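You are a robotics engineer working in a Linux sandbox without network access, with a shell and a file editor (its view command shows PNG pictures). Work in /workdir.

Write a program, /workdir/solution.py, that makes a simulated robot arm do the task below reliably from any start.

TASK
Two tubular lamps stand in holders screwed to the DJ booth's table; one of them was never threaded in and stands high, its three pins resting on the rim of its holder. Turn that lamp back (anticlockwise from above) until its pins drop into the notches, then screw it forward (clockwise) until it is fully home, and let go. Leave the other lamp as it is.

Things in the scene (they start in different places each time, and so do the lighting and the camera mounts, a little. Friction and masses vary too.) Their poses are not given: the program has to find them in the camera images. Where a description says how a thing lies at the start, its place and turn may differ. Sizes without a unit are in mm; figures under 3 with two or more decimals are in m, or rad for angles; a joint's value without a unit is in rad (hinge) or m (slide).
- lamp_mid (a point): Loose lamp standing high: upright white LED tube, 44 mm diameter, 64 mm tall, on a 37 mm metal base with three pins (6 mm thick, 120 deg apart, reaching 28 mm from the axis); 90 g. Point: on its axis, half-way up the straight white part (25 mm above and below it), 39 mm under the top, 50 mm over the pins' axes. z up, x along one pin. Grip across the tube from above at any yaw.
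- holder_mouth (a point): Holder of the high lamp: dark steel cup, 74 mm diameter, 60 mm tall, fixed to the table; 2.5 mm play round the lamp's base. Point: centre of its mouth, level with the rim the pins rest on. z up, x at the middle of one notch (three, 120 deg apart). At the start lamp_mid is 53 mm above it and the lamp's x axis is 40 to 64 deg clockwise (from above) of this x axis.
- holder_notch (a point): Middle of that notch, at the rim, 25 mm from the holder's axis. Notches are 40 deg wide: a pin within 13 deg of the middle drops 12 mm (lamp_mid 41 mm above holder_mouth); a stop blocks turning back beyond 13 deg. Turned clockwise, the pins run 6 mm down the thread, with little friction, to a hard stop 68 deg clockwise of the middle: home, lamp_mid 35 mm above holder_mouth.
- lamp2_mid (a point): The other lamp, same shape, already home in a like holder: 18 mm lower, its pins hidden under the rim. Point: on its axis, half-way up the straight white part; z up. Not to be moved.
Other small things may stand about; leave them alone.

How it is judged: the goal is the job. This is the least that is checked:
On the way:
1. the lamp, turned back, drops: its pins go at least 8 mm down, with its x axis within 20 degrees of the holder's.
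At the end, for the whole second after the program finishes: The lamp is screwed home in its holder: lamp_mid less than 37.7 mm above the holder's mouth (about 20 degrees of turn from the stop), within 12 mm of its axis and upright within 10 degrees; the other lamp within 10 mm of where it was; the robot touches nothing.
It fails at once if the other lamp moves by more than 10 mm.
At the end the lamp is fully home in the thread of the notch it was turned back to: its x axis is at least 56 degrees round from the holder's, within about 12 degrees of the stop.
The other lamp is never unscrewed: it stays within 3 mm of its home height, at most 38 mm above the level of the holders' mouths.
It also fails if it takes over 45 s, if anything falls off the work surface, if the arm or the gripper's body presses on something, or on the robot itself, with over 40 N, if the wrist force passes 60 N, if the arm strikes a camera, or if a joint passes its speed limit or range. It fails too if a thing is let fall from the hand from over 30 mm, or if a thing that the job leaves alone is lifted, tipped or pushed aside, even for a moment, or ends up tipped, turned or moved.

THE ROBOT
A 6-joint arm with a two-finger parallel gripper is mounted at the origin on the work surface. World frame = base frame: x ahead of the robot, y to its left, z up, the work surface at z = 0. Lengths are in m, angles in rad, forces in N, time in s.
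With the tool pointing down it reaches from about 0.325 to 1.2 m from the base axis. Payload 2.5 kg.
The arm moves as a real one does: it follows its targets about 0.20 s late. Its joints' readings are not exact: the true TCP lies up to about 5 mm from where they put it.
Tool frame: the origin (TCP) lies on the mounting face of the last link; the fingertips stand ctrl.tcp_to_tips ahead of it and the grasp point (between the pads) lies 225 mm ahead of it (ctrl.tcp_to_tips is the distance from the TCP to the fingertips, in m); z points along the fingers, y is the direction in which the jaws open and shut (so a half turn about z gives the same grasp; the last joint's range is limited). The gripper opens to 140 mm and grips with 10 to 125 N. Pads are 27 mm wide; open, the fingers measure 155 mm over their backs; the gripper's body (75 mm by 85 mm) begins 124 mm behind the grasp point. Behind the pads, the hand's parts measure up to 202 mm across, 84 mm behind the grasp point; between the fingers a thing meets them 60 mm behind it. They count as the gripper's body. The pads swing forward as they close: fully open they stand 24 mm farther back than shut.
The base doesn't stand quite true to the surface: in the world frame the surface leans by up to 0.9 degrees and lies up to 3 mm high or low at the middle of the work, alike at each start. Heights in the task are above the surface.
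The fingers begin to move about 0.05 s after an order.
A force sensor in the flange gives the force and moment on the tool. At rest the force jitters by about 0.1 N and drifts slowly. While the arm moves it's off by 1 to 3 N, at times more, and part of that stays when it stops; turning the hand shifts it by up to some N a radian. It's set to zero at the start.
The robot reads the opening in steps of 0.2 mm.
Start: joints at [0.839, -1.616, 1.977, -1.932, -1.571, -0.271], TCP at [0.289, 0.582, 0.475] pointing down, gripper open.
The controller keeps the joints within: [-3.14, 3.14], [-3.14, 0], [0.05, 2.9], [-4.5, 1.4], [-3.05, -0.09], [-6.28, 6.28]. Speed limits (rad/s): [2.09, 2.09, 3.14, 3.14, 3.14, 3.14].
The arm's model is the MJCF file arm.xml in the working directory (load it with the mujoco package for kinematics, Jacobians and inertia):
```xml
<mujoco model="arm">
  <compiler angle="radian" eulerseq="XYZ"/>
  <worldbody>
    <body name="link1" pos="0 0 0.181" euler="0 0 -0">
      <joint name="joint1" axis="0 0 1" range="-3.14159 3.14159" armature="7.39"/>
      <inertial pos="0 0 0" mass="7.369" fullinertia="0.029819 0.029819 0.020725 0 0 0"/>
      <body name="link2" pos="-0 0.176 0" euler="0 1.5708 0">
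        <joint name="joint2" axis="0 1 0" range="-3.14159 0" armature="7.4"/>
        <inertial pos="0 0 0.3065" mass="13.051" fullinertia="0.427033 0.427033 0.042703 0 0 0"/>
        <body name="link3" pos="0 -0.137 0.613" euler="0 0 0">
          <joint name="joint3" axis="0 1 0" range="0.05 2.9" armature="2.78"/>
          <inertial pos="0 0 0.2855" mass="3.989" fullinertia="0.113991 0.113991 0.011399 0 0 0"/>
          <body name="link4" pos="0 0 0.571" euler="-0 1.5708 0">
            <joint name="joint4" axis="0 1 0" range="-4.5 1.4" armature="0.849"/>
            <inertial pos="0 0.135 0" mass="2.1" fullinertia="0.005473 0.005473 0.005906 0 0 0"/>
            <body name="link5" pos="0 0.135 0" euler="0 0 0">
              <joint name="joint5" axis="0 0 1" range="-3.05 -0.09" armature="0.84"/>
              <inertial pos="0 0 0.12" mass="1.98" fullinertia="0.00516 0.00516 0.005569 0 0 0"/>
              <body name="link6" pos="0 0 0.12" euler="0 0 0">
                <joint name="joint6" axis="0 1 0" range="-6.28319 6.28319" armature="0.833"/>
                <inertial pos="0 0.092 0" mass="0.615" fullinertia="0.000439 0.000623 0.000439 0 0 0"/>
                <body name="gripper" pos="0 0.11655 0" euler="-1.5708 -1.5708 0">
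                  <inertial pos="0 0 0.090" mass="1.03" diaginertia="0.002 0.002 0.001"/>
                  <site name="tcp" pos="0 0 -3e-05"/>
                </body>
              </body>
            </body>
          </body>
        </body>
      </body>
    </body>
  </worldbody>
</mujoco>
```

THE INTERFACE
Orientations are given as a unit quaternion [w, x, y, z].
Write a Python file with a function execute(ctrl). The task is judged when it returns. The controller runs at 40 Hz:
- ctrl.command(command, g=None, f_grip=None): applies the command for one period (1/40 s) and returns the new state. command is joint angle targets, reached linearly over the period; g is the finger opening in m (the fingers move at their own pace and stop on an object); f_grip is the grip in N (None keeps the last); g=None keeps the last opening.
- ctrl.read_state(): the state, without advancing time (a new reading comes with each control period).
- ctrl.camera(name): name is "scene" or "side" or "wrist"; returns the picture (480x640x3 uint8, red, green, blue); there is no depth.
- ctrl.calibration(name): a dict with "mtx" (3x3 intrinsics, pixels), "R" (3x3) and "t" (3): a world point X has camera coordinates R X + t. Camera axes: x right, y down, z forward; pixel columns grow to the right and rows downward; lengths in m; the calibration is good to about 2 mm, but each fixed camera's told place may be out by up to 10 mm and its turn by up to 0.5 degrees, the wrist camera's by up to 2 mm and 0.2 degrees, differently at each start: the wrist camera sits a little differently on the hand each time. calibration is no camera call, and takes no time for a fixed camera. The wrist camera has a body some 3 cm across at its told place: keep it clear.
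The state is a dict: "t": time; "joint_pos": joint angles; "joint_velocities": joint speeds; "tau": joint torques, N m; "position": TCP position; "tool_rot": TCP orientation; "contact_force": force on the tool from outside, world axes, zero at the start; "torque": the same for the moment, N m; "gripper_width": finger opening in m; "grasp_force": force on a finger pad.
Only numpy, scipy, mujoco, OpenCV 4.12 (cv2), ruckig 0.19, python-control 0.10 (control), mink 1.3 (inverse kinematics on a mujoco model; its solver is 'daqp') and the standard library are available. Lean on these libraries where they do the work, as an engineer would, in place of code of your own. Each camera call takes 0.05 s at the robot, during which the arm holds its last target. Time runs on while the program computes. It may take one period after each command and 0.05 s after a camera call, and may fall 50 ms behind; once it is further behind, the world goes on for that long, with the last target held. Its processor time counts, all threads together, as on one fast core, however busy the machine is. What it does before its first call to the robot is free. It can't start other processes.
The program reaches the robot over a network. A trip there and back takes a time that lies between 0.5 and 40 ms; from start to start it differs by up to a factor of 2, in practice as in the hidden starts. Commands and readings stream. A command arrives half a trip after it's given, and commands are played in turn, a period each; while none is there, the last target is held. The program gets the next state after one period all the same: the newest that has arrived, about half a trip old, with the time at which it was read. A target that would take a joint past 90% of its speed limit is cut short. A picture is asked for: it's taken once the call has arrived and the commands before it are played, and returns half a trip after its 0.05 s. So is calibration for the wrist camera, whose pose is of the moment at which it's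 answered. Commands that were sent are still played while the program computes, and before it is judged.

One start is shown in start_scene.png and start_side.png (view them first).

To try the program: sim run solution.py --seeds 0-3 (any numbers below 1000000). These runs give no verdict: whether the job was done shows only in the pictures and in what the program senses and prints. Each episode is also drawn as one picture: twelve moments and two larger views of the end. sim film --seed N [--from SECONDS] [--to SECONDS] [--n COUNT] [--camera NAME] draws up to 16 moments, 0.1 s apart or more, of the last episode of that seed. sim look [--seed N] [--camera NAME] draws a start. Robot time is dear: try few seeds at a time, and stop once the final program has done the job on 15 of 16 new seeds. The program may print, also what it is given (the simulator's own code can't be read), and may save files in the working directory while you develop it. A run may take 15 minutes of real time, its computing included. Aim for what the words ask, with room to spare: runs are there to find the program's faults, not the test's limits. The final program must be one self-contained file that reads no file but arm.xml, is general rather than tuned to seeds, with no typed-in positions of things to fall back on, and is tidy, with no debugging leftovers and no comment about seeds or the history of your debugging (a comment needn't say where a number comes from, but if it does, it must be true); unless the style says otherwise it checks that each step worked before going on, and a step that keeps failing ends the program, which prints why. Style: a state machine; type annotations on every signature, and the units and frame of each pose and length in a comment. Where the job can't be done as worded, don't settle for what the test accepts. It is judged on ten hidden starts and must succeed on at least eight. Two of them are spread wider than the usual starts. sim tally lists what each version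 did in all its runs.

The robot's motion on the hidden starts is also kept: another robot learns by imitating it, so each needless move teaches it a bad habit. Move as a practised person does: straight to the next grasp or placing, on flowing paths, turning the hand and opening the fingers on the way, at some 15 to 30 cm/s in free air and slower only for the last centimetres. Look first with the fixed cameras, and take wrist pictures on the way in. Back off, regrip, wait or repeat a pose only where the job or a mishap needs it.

View /workdir/start_scene.png

View /workdir/start_side.png

```bash
cd /workdir; ls -la; cat arm.xml | head -5; sim --help; sim run --help; sim look --help; sim film --help; nproc; python -V
```

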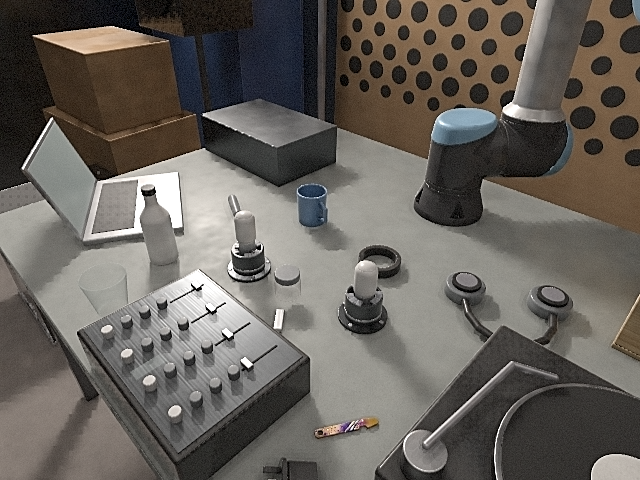

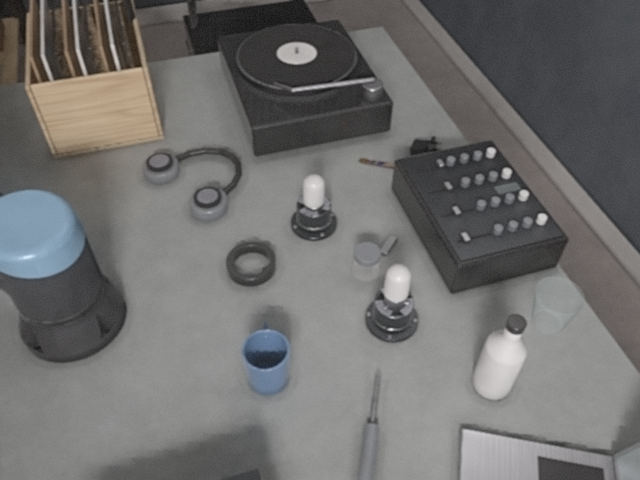

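```text
total 932
drwxr-xr-x  3 agent agent   4096 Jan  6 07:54 .
drwxr-xr-x 23 root  root    4096 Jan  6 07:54 ..
-rw-r--r--  1 agent agent   1915 Jan  1  1970 arm.xml
drwxr-xr-x  2 agent agent   4096 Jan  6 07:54 pics
-rw-r--r--  1 agent agent 533797 Jan  1  1970 start_scene.png
-rw-r--r--  1 agent agent 399424 Jan  1  1970 start_side.png
<mujoco model="arm">
  <compiler angle="radian" eulerseq="XYZ"/>
  <worldbody>
    <body name="link1" pos="0 0 0.181" euler="0 0 -0">
      <joint name="joint1" axis="0 0 1" range="-3.14159 3.14159" armature="7.39"/>
usage: sim [-h] {run,look,film,tally} ...

positional arguments:
  {run,look,film,tally}

options:
  -h, --help            show this help message and exit
usage: sim run [-h] [--seeds SEEDS] [--film] program

positional arguments:
  program

options:
  -h, --help     show this help message and exit
  --seeds SEEDS
  --film
usage: sim look [-h] [--seed SEED] [--camera CAMERA]

options:
  -h, --help       show this help message and exit
  --seed SEED
  --camera CAMERA
usage: sim film [-h] [--seed SEED] [--from START] [--to STOP] [--n N]
                [--camera CAMERA]

options:
  -h, --help       show this help message and exit
  --seed SEED
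  --from START
  --to STOP
  --n N
  --camera CAMERA
4
Python 3.13.15
```

```bash
cd /workdir; for s in 1 2 3; do sim look --seed $s; done; sim look --seed 1 --camera wrist; ls -la pics; sim tally
```

```text
picture: /workdir/pics/look_1.png
picture: /workdir/pics/look_2.png
picture: /workdir/pics/look_3.png
picture: /workdir/pics/look_4.png
total 1968
drwxr-xr-x 2 agent agent   4096 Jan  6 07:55 .
drwxr-xr-x 3 agent agent   4096 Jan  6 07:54 ..
-rw-r--r-- 1 agent agent 519015 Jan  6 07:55 look_1.png
-rw-r--r-- 1 agent agent 522157 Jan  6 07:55 look_2.png
-rw-r--r-- 1 agent agent 524750 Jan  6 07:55 look_3.png
-rw-r--r-- 1 agent agent 433898 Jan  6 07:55 look_4.png
no runs yet
```

View /workdir/pics/look_1.png

View /workdir/pics/look_2.png

View /workdir/pics/look_3.png

View /workdir/pics/look_4.png

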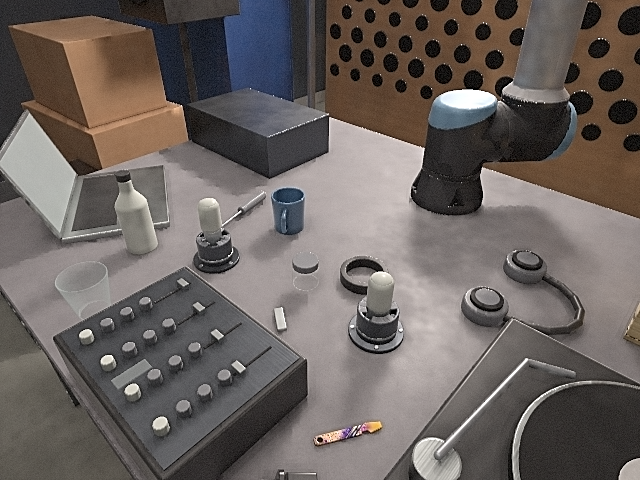

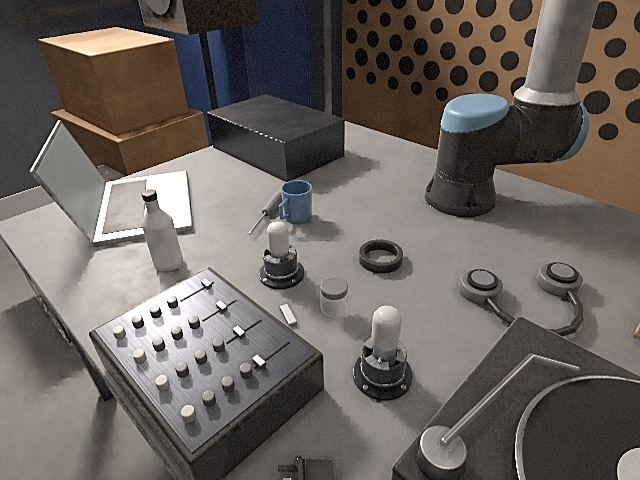

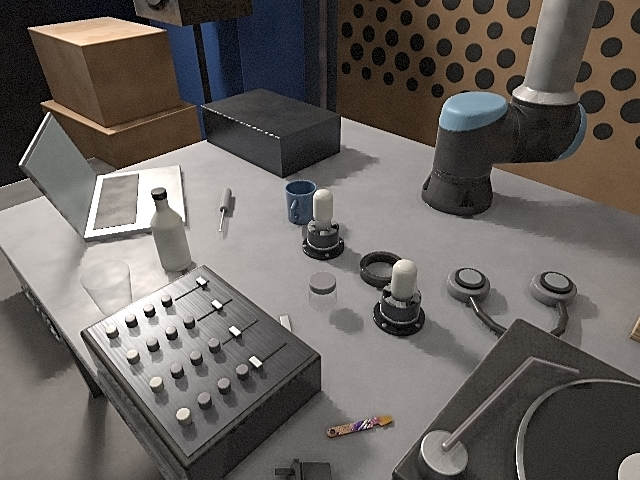

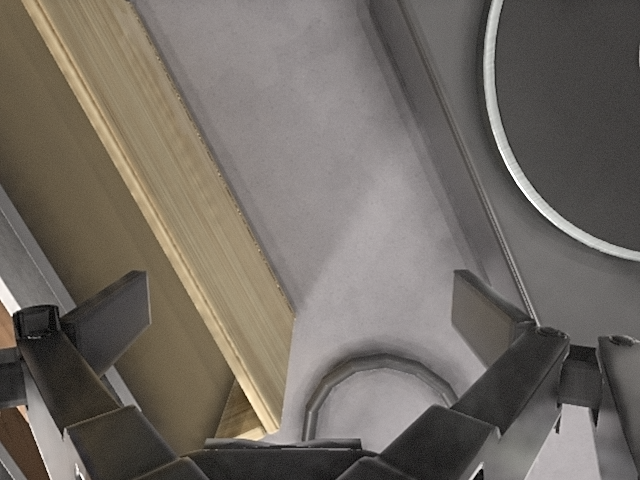

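```bash
cd /workdir; mkdir -p dev data; cat > dev/cap.py <<'E'
import numpy as np, pickle, time, os
def execute(ctrl):
    d={}
    for n in ("scene","side","wrist"):
        d[n]=(ctrl.camera(n), ctrl.calibration(n))
    d['state']=ctrl.read_state(); d['tips']=ctrl.tcp_to_tips
    k=len([f for f in os.listdir('/workdir/data') if f.startswith('cap')])
    pickle.dump(d,open(f'/workdir/data/cap_{time.time_ns()}.pkl','wb'))
    np.set_printoptions(precision=4,suppress=True)
    print(d['state'],d['tips'], [a for a in dir(ctrl) if not a.startswith('_')])
    for n in ("scene","side","wrist"):
        c=d[n][1]; print(n,c, -np.array(c['R']).T@c['t'])
E
time sim run dev/cap.py --seeds 0-1; ls data
```

```text
seed 0: ran (1.47 s)
  peaks (forces smoothed over 0.04 s; joint_speed as a share of its limit): {'wrist_N': 0.03, 'joint_speed': 0.0}
  printed:
    {'t': 0.1667, 'joint_pos': array([ 0.839 , -1.6163,  1.9774, -1.9319, -1.5708, -0.271 ]), 'joint_velocities': array([-0.0015,  0.0016, -0.0002,  0.0001,  0.0021,  0.001 ]), 'tau': array([  0.3171, -40.5686, -44.5121,  -4.1686,  -0.008 ,   0.0209]), 'position': array([0.289 , 0.5822, 0.4751]), 'tool_rot': array([0.    , 0.8499, 0.5269, 0.    ]), 'contact_force': array([0.206 , 0.0179, 0.0729]), 'torque': array([-0.0034, -0.0124,  0.0087]), 'grasp_force': 0.0, 'gripper_width': 0.139956} 0.2439 ['Unreachable', 'calibration', 'camera', 'command', 'read_state', 'tcp_to_tips']
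    scene {'mtx': array([[435.0174,   0.    , 320.5246],
           [  0.    , 435.0174, 236.6911],
           [  0.    ,   0.    ,   1.    ]]), 'R': array([[-0.7044,  0.7098,  0.0061],
           [ 0.4206,  0.4243, -0.8019],
           [-0.5717, -0.5623, -0.5975]]), 't': array([ 0.3578, -0.1018,  1.2113])} [0.9874 0.4704 0.6399]
    side {'mtx': array([[611.0454,   0.    , 322.9562],
           [  0.    , 611.0454, 234.473 ],
           [  0.    ,   0.    ,   1.    ]]), 'R': array([[ 0.9421, -0.3352,  0.0087],
           [-0.2351, -0.679 , -0.6955],
           [ 0.239 ,  0.6532, -0.7185]]), 't': array([-0.4847,  0.1766,  1.1274])} [ 0.2287 -0.779   0.9371]
    wrist {'mtx': array([[449.0768,   0.    , 313.0001],
           [  0.    , 449.0768, 241.8987],
           [  0.    ,   0.    ,   1.    ]]), 'R': array([[ 0.8962, -0.4437,  0.0007],
           [-0.4352, -0.8787,  0.1962],
           [-0.0864, -0.1761, -0.9806]]), 't': array([-0.0061,  0.6123,  0.5859])} [0.3226 0.6385 0.4544]
seed 1: ran (1.47 s)
  peaks (forces smoothed over 0.04 s; joint_speed as a share of its limit): {'wrist_N': 0.03, 'joint_speed': 0.0}
  printed:
    {'t': 0.1667, 'joint_pos': array([ 0.839 , -1.6163,  1.9774, -1.9319, -1.5708, -0.271 ]), 'joint_velocities': array([-0.0005,  0.0005,  0.0001,  0.0023, -0.0003, -0.0007]), 'tau': array([  0.3645, -40.5719, -44.5712,  -4.2713,   0.0367,  -0.0012]), 'position': array([0.289 , 0.5822, 0.4751]), 'tool_rot': array([0.    , 0.8499, 0.5269, 0.    ]), 'contact_force': array([-0.0503,  0.2385, -0.0991]), 'torque': array([-0.0039, -0.0033,  0.0103]), 'grasp_force': 0.0, 'gripper_width': 0.139956} 0.2439 ['Unreachable', 'calibration', 'camera', 'command', 'read_state', 'tcp_to_tips']
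    scene {'mtx': array([[435.0174,   0.    , 320.5246],
           [  0.    , 435.0174, 236.6911],
           [  0.    ,   0.    ,   1.    ]]), 'R': array([[-0.6809,  0.7324,  0.0024],
           [ 0.4271,  0.3997, -0.8111],
           [-0.595 , -0.5512, -0.585 ]]), 't': array([ 0.3445, -0.1189,  1.1881])} [0.9922 0.4501 0.5978]
    side {'mtx': array([[611.0454,   0.    , 322.9562],
           [  0.    , 611.0454, 234.473 ],
           [  0.    ,   0.    ,   1.    ]]), 'R': array([[ 0.9327, -0.3603, -0.0139],
           [-0.271 , -0.6752, -0.686 ],
           [ 0.2378,  0.6437, -0.7274]]), 't': array([-0.4753,  0.1983,  1.1307])} [ 0.2282 -0.7651  0.9519]
    wrist {'mtx': array([[449.0768,   0.    , 313.0001],
           [  0.    , 449.0768, 241.8987],
           [  0.    ,   0.    ,   1.    ]]), 'R': array([[ 0.8962, -0.4437,  0.0007],
           [-0.4352, -0.8787,  0.1962],
           [-0.0864, -0.1761, -0.9806]]), 't': array([-0.006 ,  0.6123,  0.5859])} [0.3226 0.6385 0.4544]
2 run
cap_1799222137085035769.pkl
cap_1799222138118926308.pkl

real	0m5.333s
user	0m0.026s
sys	0m0.016s
```

```bash
cd /workdir; sim run dev/cap.py --seeds 2-15 | grep -c ran; cat > dev/zoom.py <<'E'
import pickle,glob,cv2,numpy as np
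fs=sorted(glob.glob('data/cap_*'))
def proj(c,X):
    p=c['mtx']@(c['R']@np.array(X)+c['t']); return p[:2]/p[2]
for cam in('scene','side'):
    t=[]
    for f in fs:
        d=pickle.load(open(f,'rb')); im,c=d[cam]
        u,v=proj(c,[.56,0.0,.06]).astype(int)
        t.append(cv2.resize(im[max(v-120,0):max(v-120,0)+240,u-150:u+150],None,fx=1.3,fy=1.3))
    cv2.imwrite(f'pics/z_{cam}.png',np.vstack([np.hstack(t[i:i+4]) for i in range(0,16,4)])[...,::-1])
d=pickle.load(open(fs[0],'rb'))
cv2.imwrite('pics/z0.png',np.hstack([cv2.resize(d['scene'][0][190:350,210:410],None,fx=4,fy=4,interpolation=cv2.INTER_CUBIC),cv2.resize(d['side'][0][160:360,270:430],None,fx=3.2,fy=3.2,interpolation=cv2.INTER_CUBIC)])[...,::-1])
E
python dev/zoom.py
```

View /workdir/pics/z_scene.png

View /workdir/pics/z_side.png

View /workdir/pics/z0.png

```text
14
```

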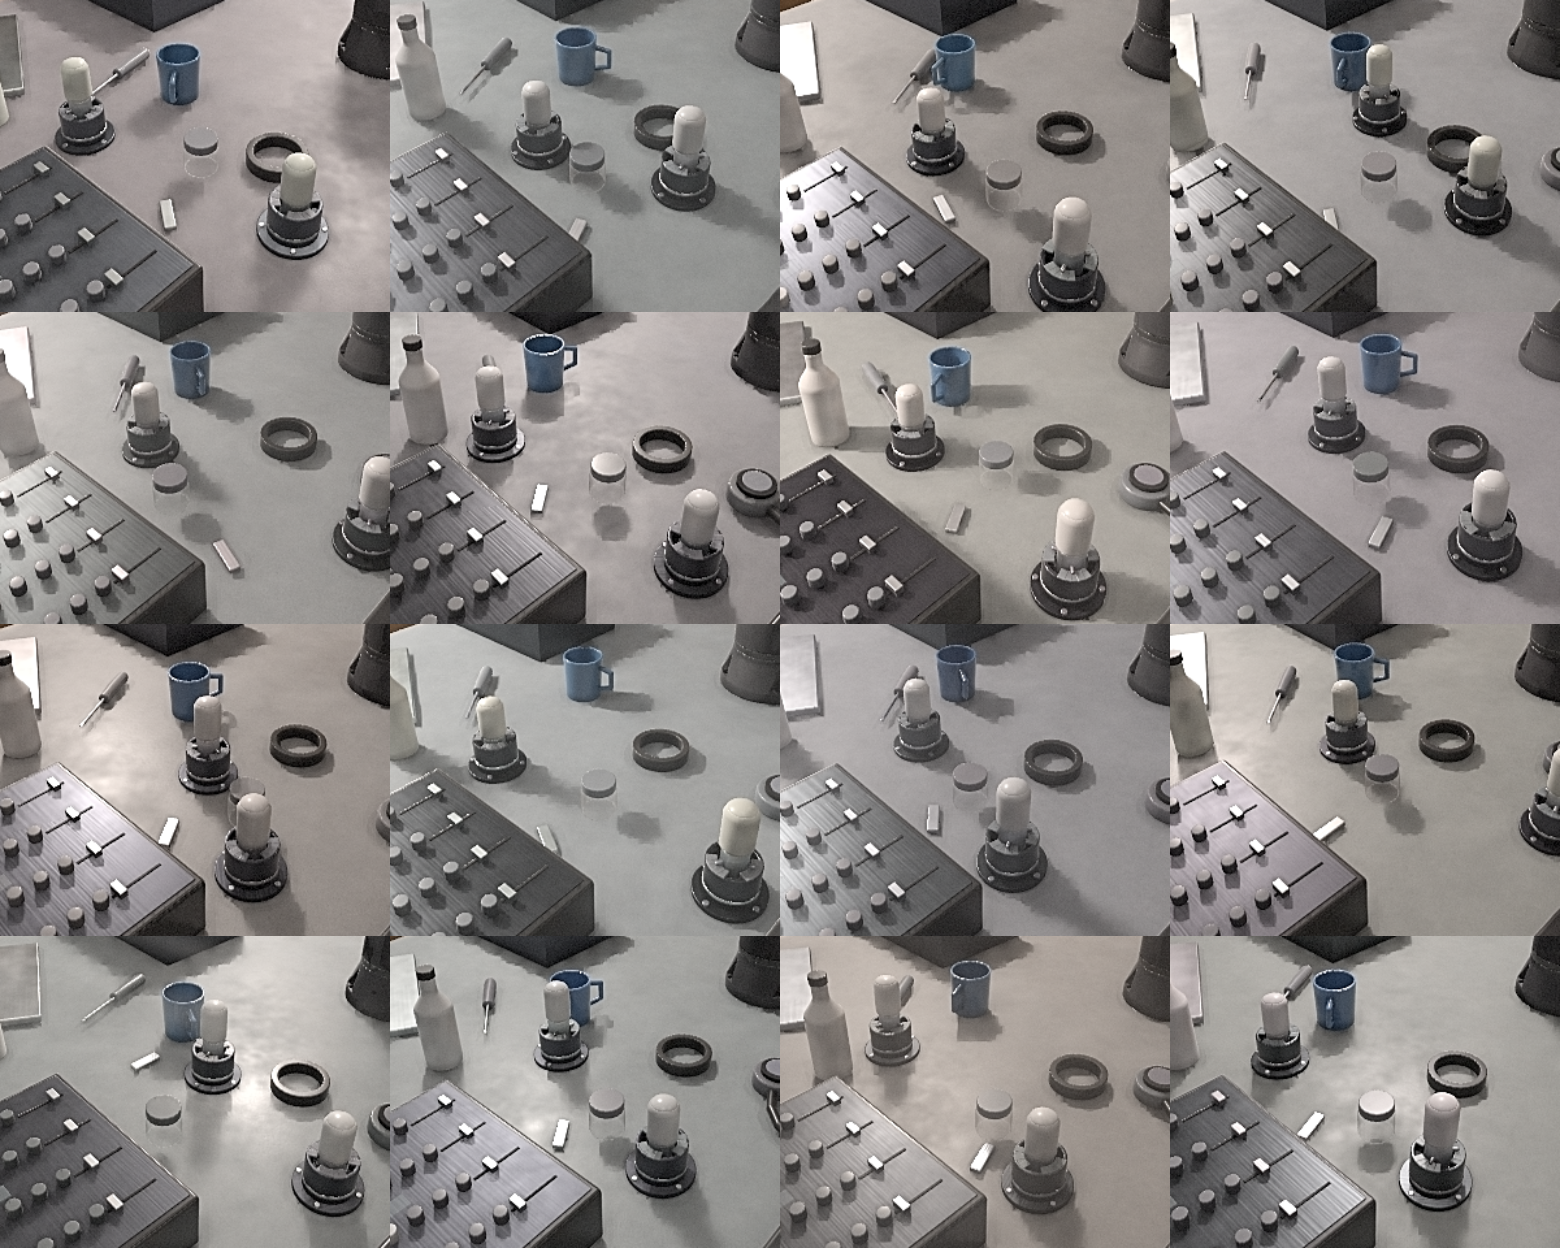

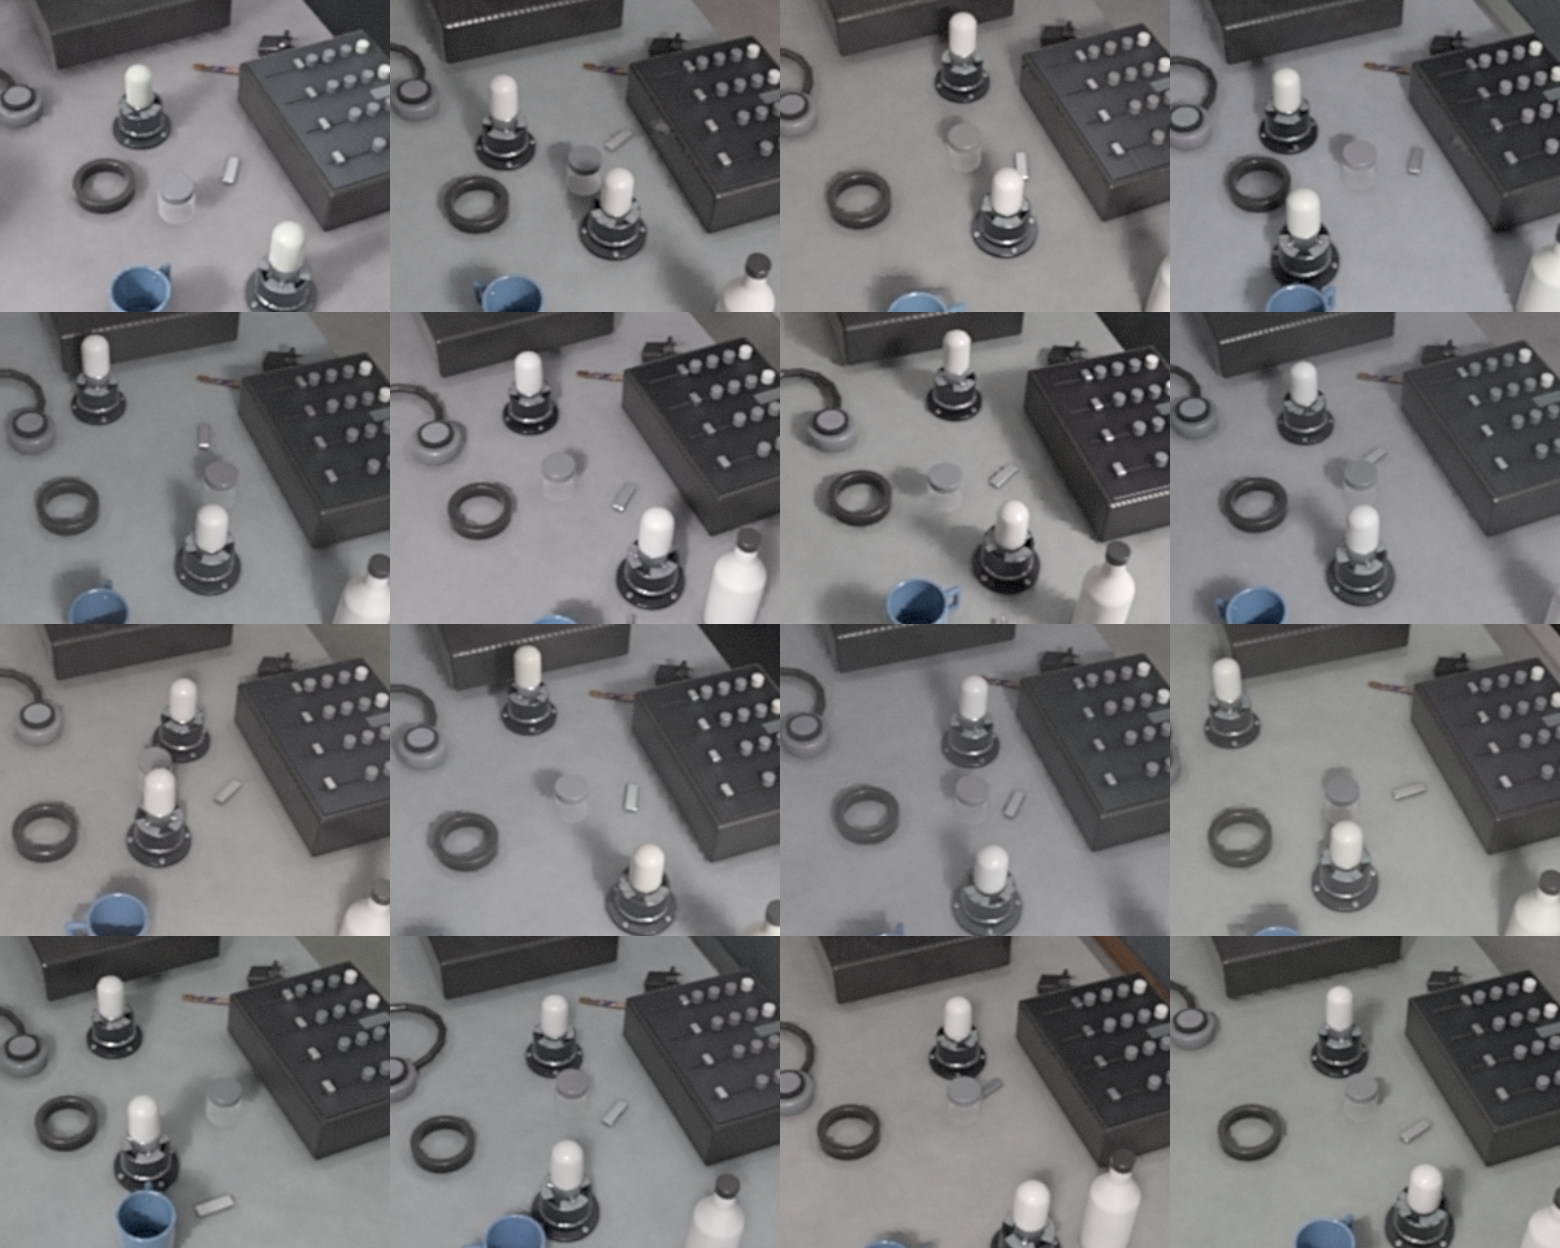

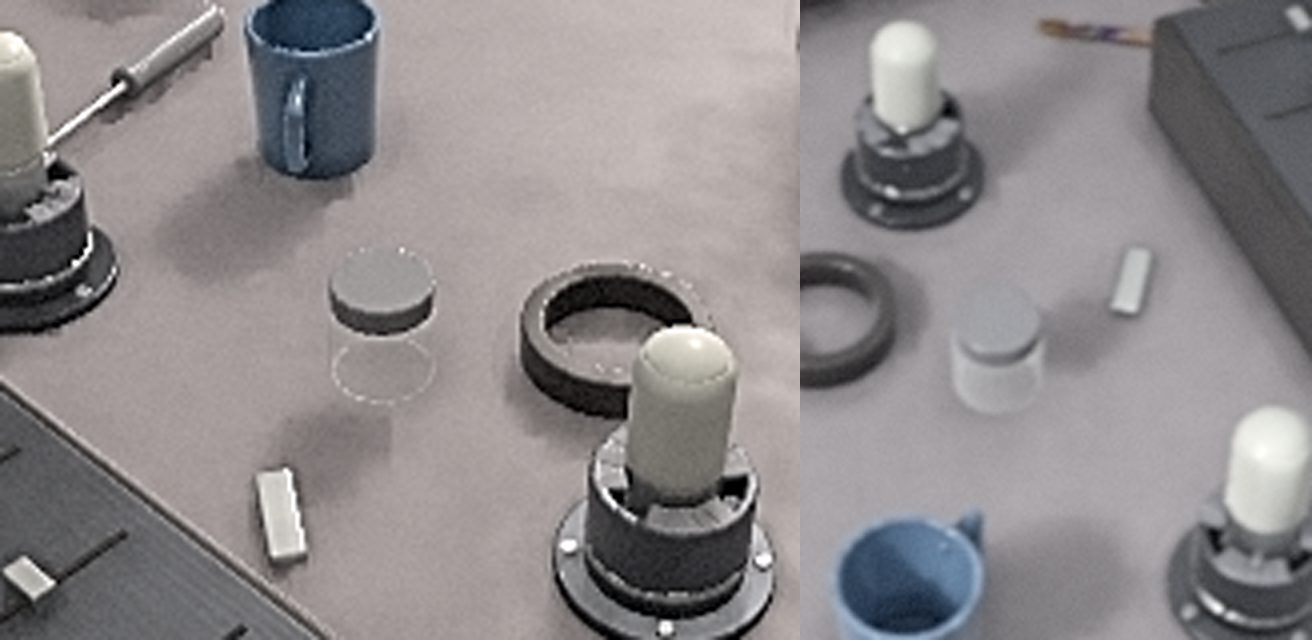

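```bash
cd /workdir; cat > dev/vis.py <<'E'
from __future__ import annotations
from dataclasses import dataclass
import cv2, numpy as np
from scipy import ndimage
Array=np.ndarray
TUBE_RADIUS=0.022; TUBE_HALF=0.025; DOME_HEIGHT=0.014
CUP_RADIUS=0.037; CUP_HEIGHT=0.060; FLANGE_RADIUS=0.052; FLANGE_HEIGHT=0.005
MID_HIGH=0.113; MID_HOME=0.095
UP=np.array([0,0,1.0])

class View:
    def __init__(self,image,mtx,rot,trans):
        self.mtx,self.rot,self.trans=mtx,rot,trans
        self.centre=-rot.T@trans
        grey=cv2.cvtColor(image,cv2.COLOR_RGB2GRAY).astype(np.float32)
        self.grey=cv2.GaussianBlur(grey,(0,0),0.8)
    def project(self,p):
        h=(p@self.rot.T+self.trans)@self.mtx.T
        return h[...,:2]/h[...,2:]
    def sample(self,px):
        m=px.reshape(-1,px.shape[-2],2).astype(np.float32)
        return cv2.remap(self.grey,m,None,cv2.INTER_LINEAR,borderMode=cv2.BORDER_REPLICATE).reshape(px.shape[:-1])

def likeness(view,feet):
    to=view.centre[:2]-feet[:,:2]; to/=np.linalg.norm(to,axis=1,keepdims=True)
    front=np.c_[to,np.zeros(len(to))]; side=np.cross(UP,front)
    def level(spots):
        s=np.array(spots)
        pts=feet[:,None]+s[:,:1]*front[:,None]+s[:,1:2]*side[:,None]+s[:,2:]*UP
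        return np.log(view.sample(view.project(pts))+10)
    tube=level([(0.018,s,z) for s in(-.012,0,.012) for z in (.095,.115)]+[(0,0,.128)])
    cup=level([(np.sqrt(CUP_RADIUS**2-s*s),s,z) for s in(-.028,-.014,0,.014,.028) for z in(.035,.048)])
    table=level([(.064*np.cos(a),.064*np.sin(a),0) for a in np.linspace(-1.8,1.8,7)])
    dark=cup.mean(1)+cup.std(1)
    return np.minimum(tube.mean(1)-tube.std(1)-dark,np.median(table,1)-dark)

def candidates(views,n=6):
    step=.006
    xs,ys=np.arange(.25,1.0,step),np.arange(-.55,.55,step)
    feet=np.stack([*np.meshgrid(xs,ys,indexing='ij'),np.zeros((len(xs),len(ys)))],-1)
    maps=[likeness(v,feet.reshape(-1,3)).reshape(feet.shape[:2]) for v in views]
    both=np.min([ndimage.maximum_filter(m,5) for m in maps],0)
    both=ndimage.gaussian_filter(both,1.0)
    pk=np.argwhere(both==ndimage.maximum_filter(both,15))
    pk=sorted(pk,key=lambda k:-both[tuple(k)])[:n]
    return [(feet[tuple(k)],both[tuple(k)]) for k in pk]
if __name__=='__main__':
    import pickle,glob,time
    np.set_printoptions(precision=3,suppress=True)
    for f in sorted(glob.glob('data/cap_*')):
        d=pickle.load(open(f,'rb')); t=time.process_time()
        vs=[View(d[n][0],d[n][1]['mtx'],d[n][1]['R'],d[n][1]['t']) for n in('scene','side')]
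        c=candidates(vs,4)
        print(f'{time.process_time()-t:.2f}',*[f'{p[:2]} {s:.2f}' for p,s in c])
E
python dev/vis.py
```

```text
0.18 [ 0.592 -0.232] 0.58 [0.526 0.152] 0.50 [ 0.496 -0.172] 0.11 [ 0.904 -0.154] 0.05
0.15 [0.454 0.11 ] 0.52 [ 0.556 -0.118] 0.38 [0.55 0.05] 0.17 [ 0.628 -0.244] 0.15
0.17 [ 0.556 -0.106] 0.60 [0.616 0.218] 0.59 [0.382 0.056] 0.35 [ 0.388 -0.142] 0.20
0.16 [0.478 0.158] 0.65 [ 0.418 -0.112] 0.64 [0.328 0.206] 0.23 [0.814 0.224] 0.19
0.16 [0.46  0.248] 0.39 [ 0.532 -0.142] 0.32 [0.364 0.056] 0.29 [0.814 0.242] 0.19
0.15 [ 0.58  -0.196] 0.73 [0.55 0.2 ] 0.58 [0.808 0.224] 0.24 [ 0.73 -0.55] 0.05
0.16 [ 0.556 -0.148] 0.54 [0.592 0.206] 0.53 [ 0.34  -0.148] 0.27 [ 0.394 -0.178] 0.24
0.16 [0.526 0.188] 0.56 [ 0.484 -0.148] 0.51 [ 0.298 -0.1  ] 0.27 [0.394 0.074] 0.26
0.16 [ 0.484 -0.052] 0.63 [0.592 0.146] 0.62 [0.34  0.056] 0.31 [0.814 0.248] 0.18
0.15 [ 0.574 -0.208] 0.53 [0.544 0.242] 0.42 [0.37  0.038] 0.21 [ 0.568 -0.106] 0.14
0.14 [0.592 0.122] 0.42 [ 0.52  -0.184] 0.32 [0.4   0.056] 0.21 [0.334 0.224] 0.19
0.16 [0.394 0.236] 0.56 [ 0.484 -0.136] 0.51 [0.358 0.02 ] 0.34 [0.826 0.242] 0.17
0.15 [ 0.454 -0.064] 0.73 [0.508 0.218] 0.65 [0.802 0.23 ] 0.10 [0.4   0.074] 0.07
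0.17 [ 0.466 -0.16 ] 0.71 [0.562 0.146] 0.63 [0.286 0.182] 0.34 [0.352 0.056] 0.31
0.17 [ 0.538 -0.25 ] 0.42 [0.592 0.152] 0.31 [0.364 0.056] 0.26 [0.292 0.158] 0.21
0.16 [ 0.562 -0.214] 0.61 [0.574 0.146] 0.56 [0.406 0.062] 0.17 [ 0.784 -0.274] 0.11
```

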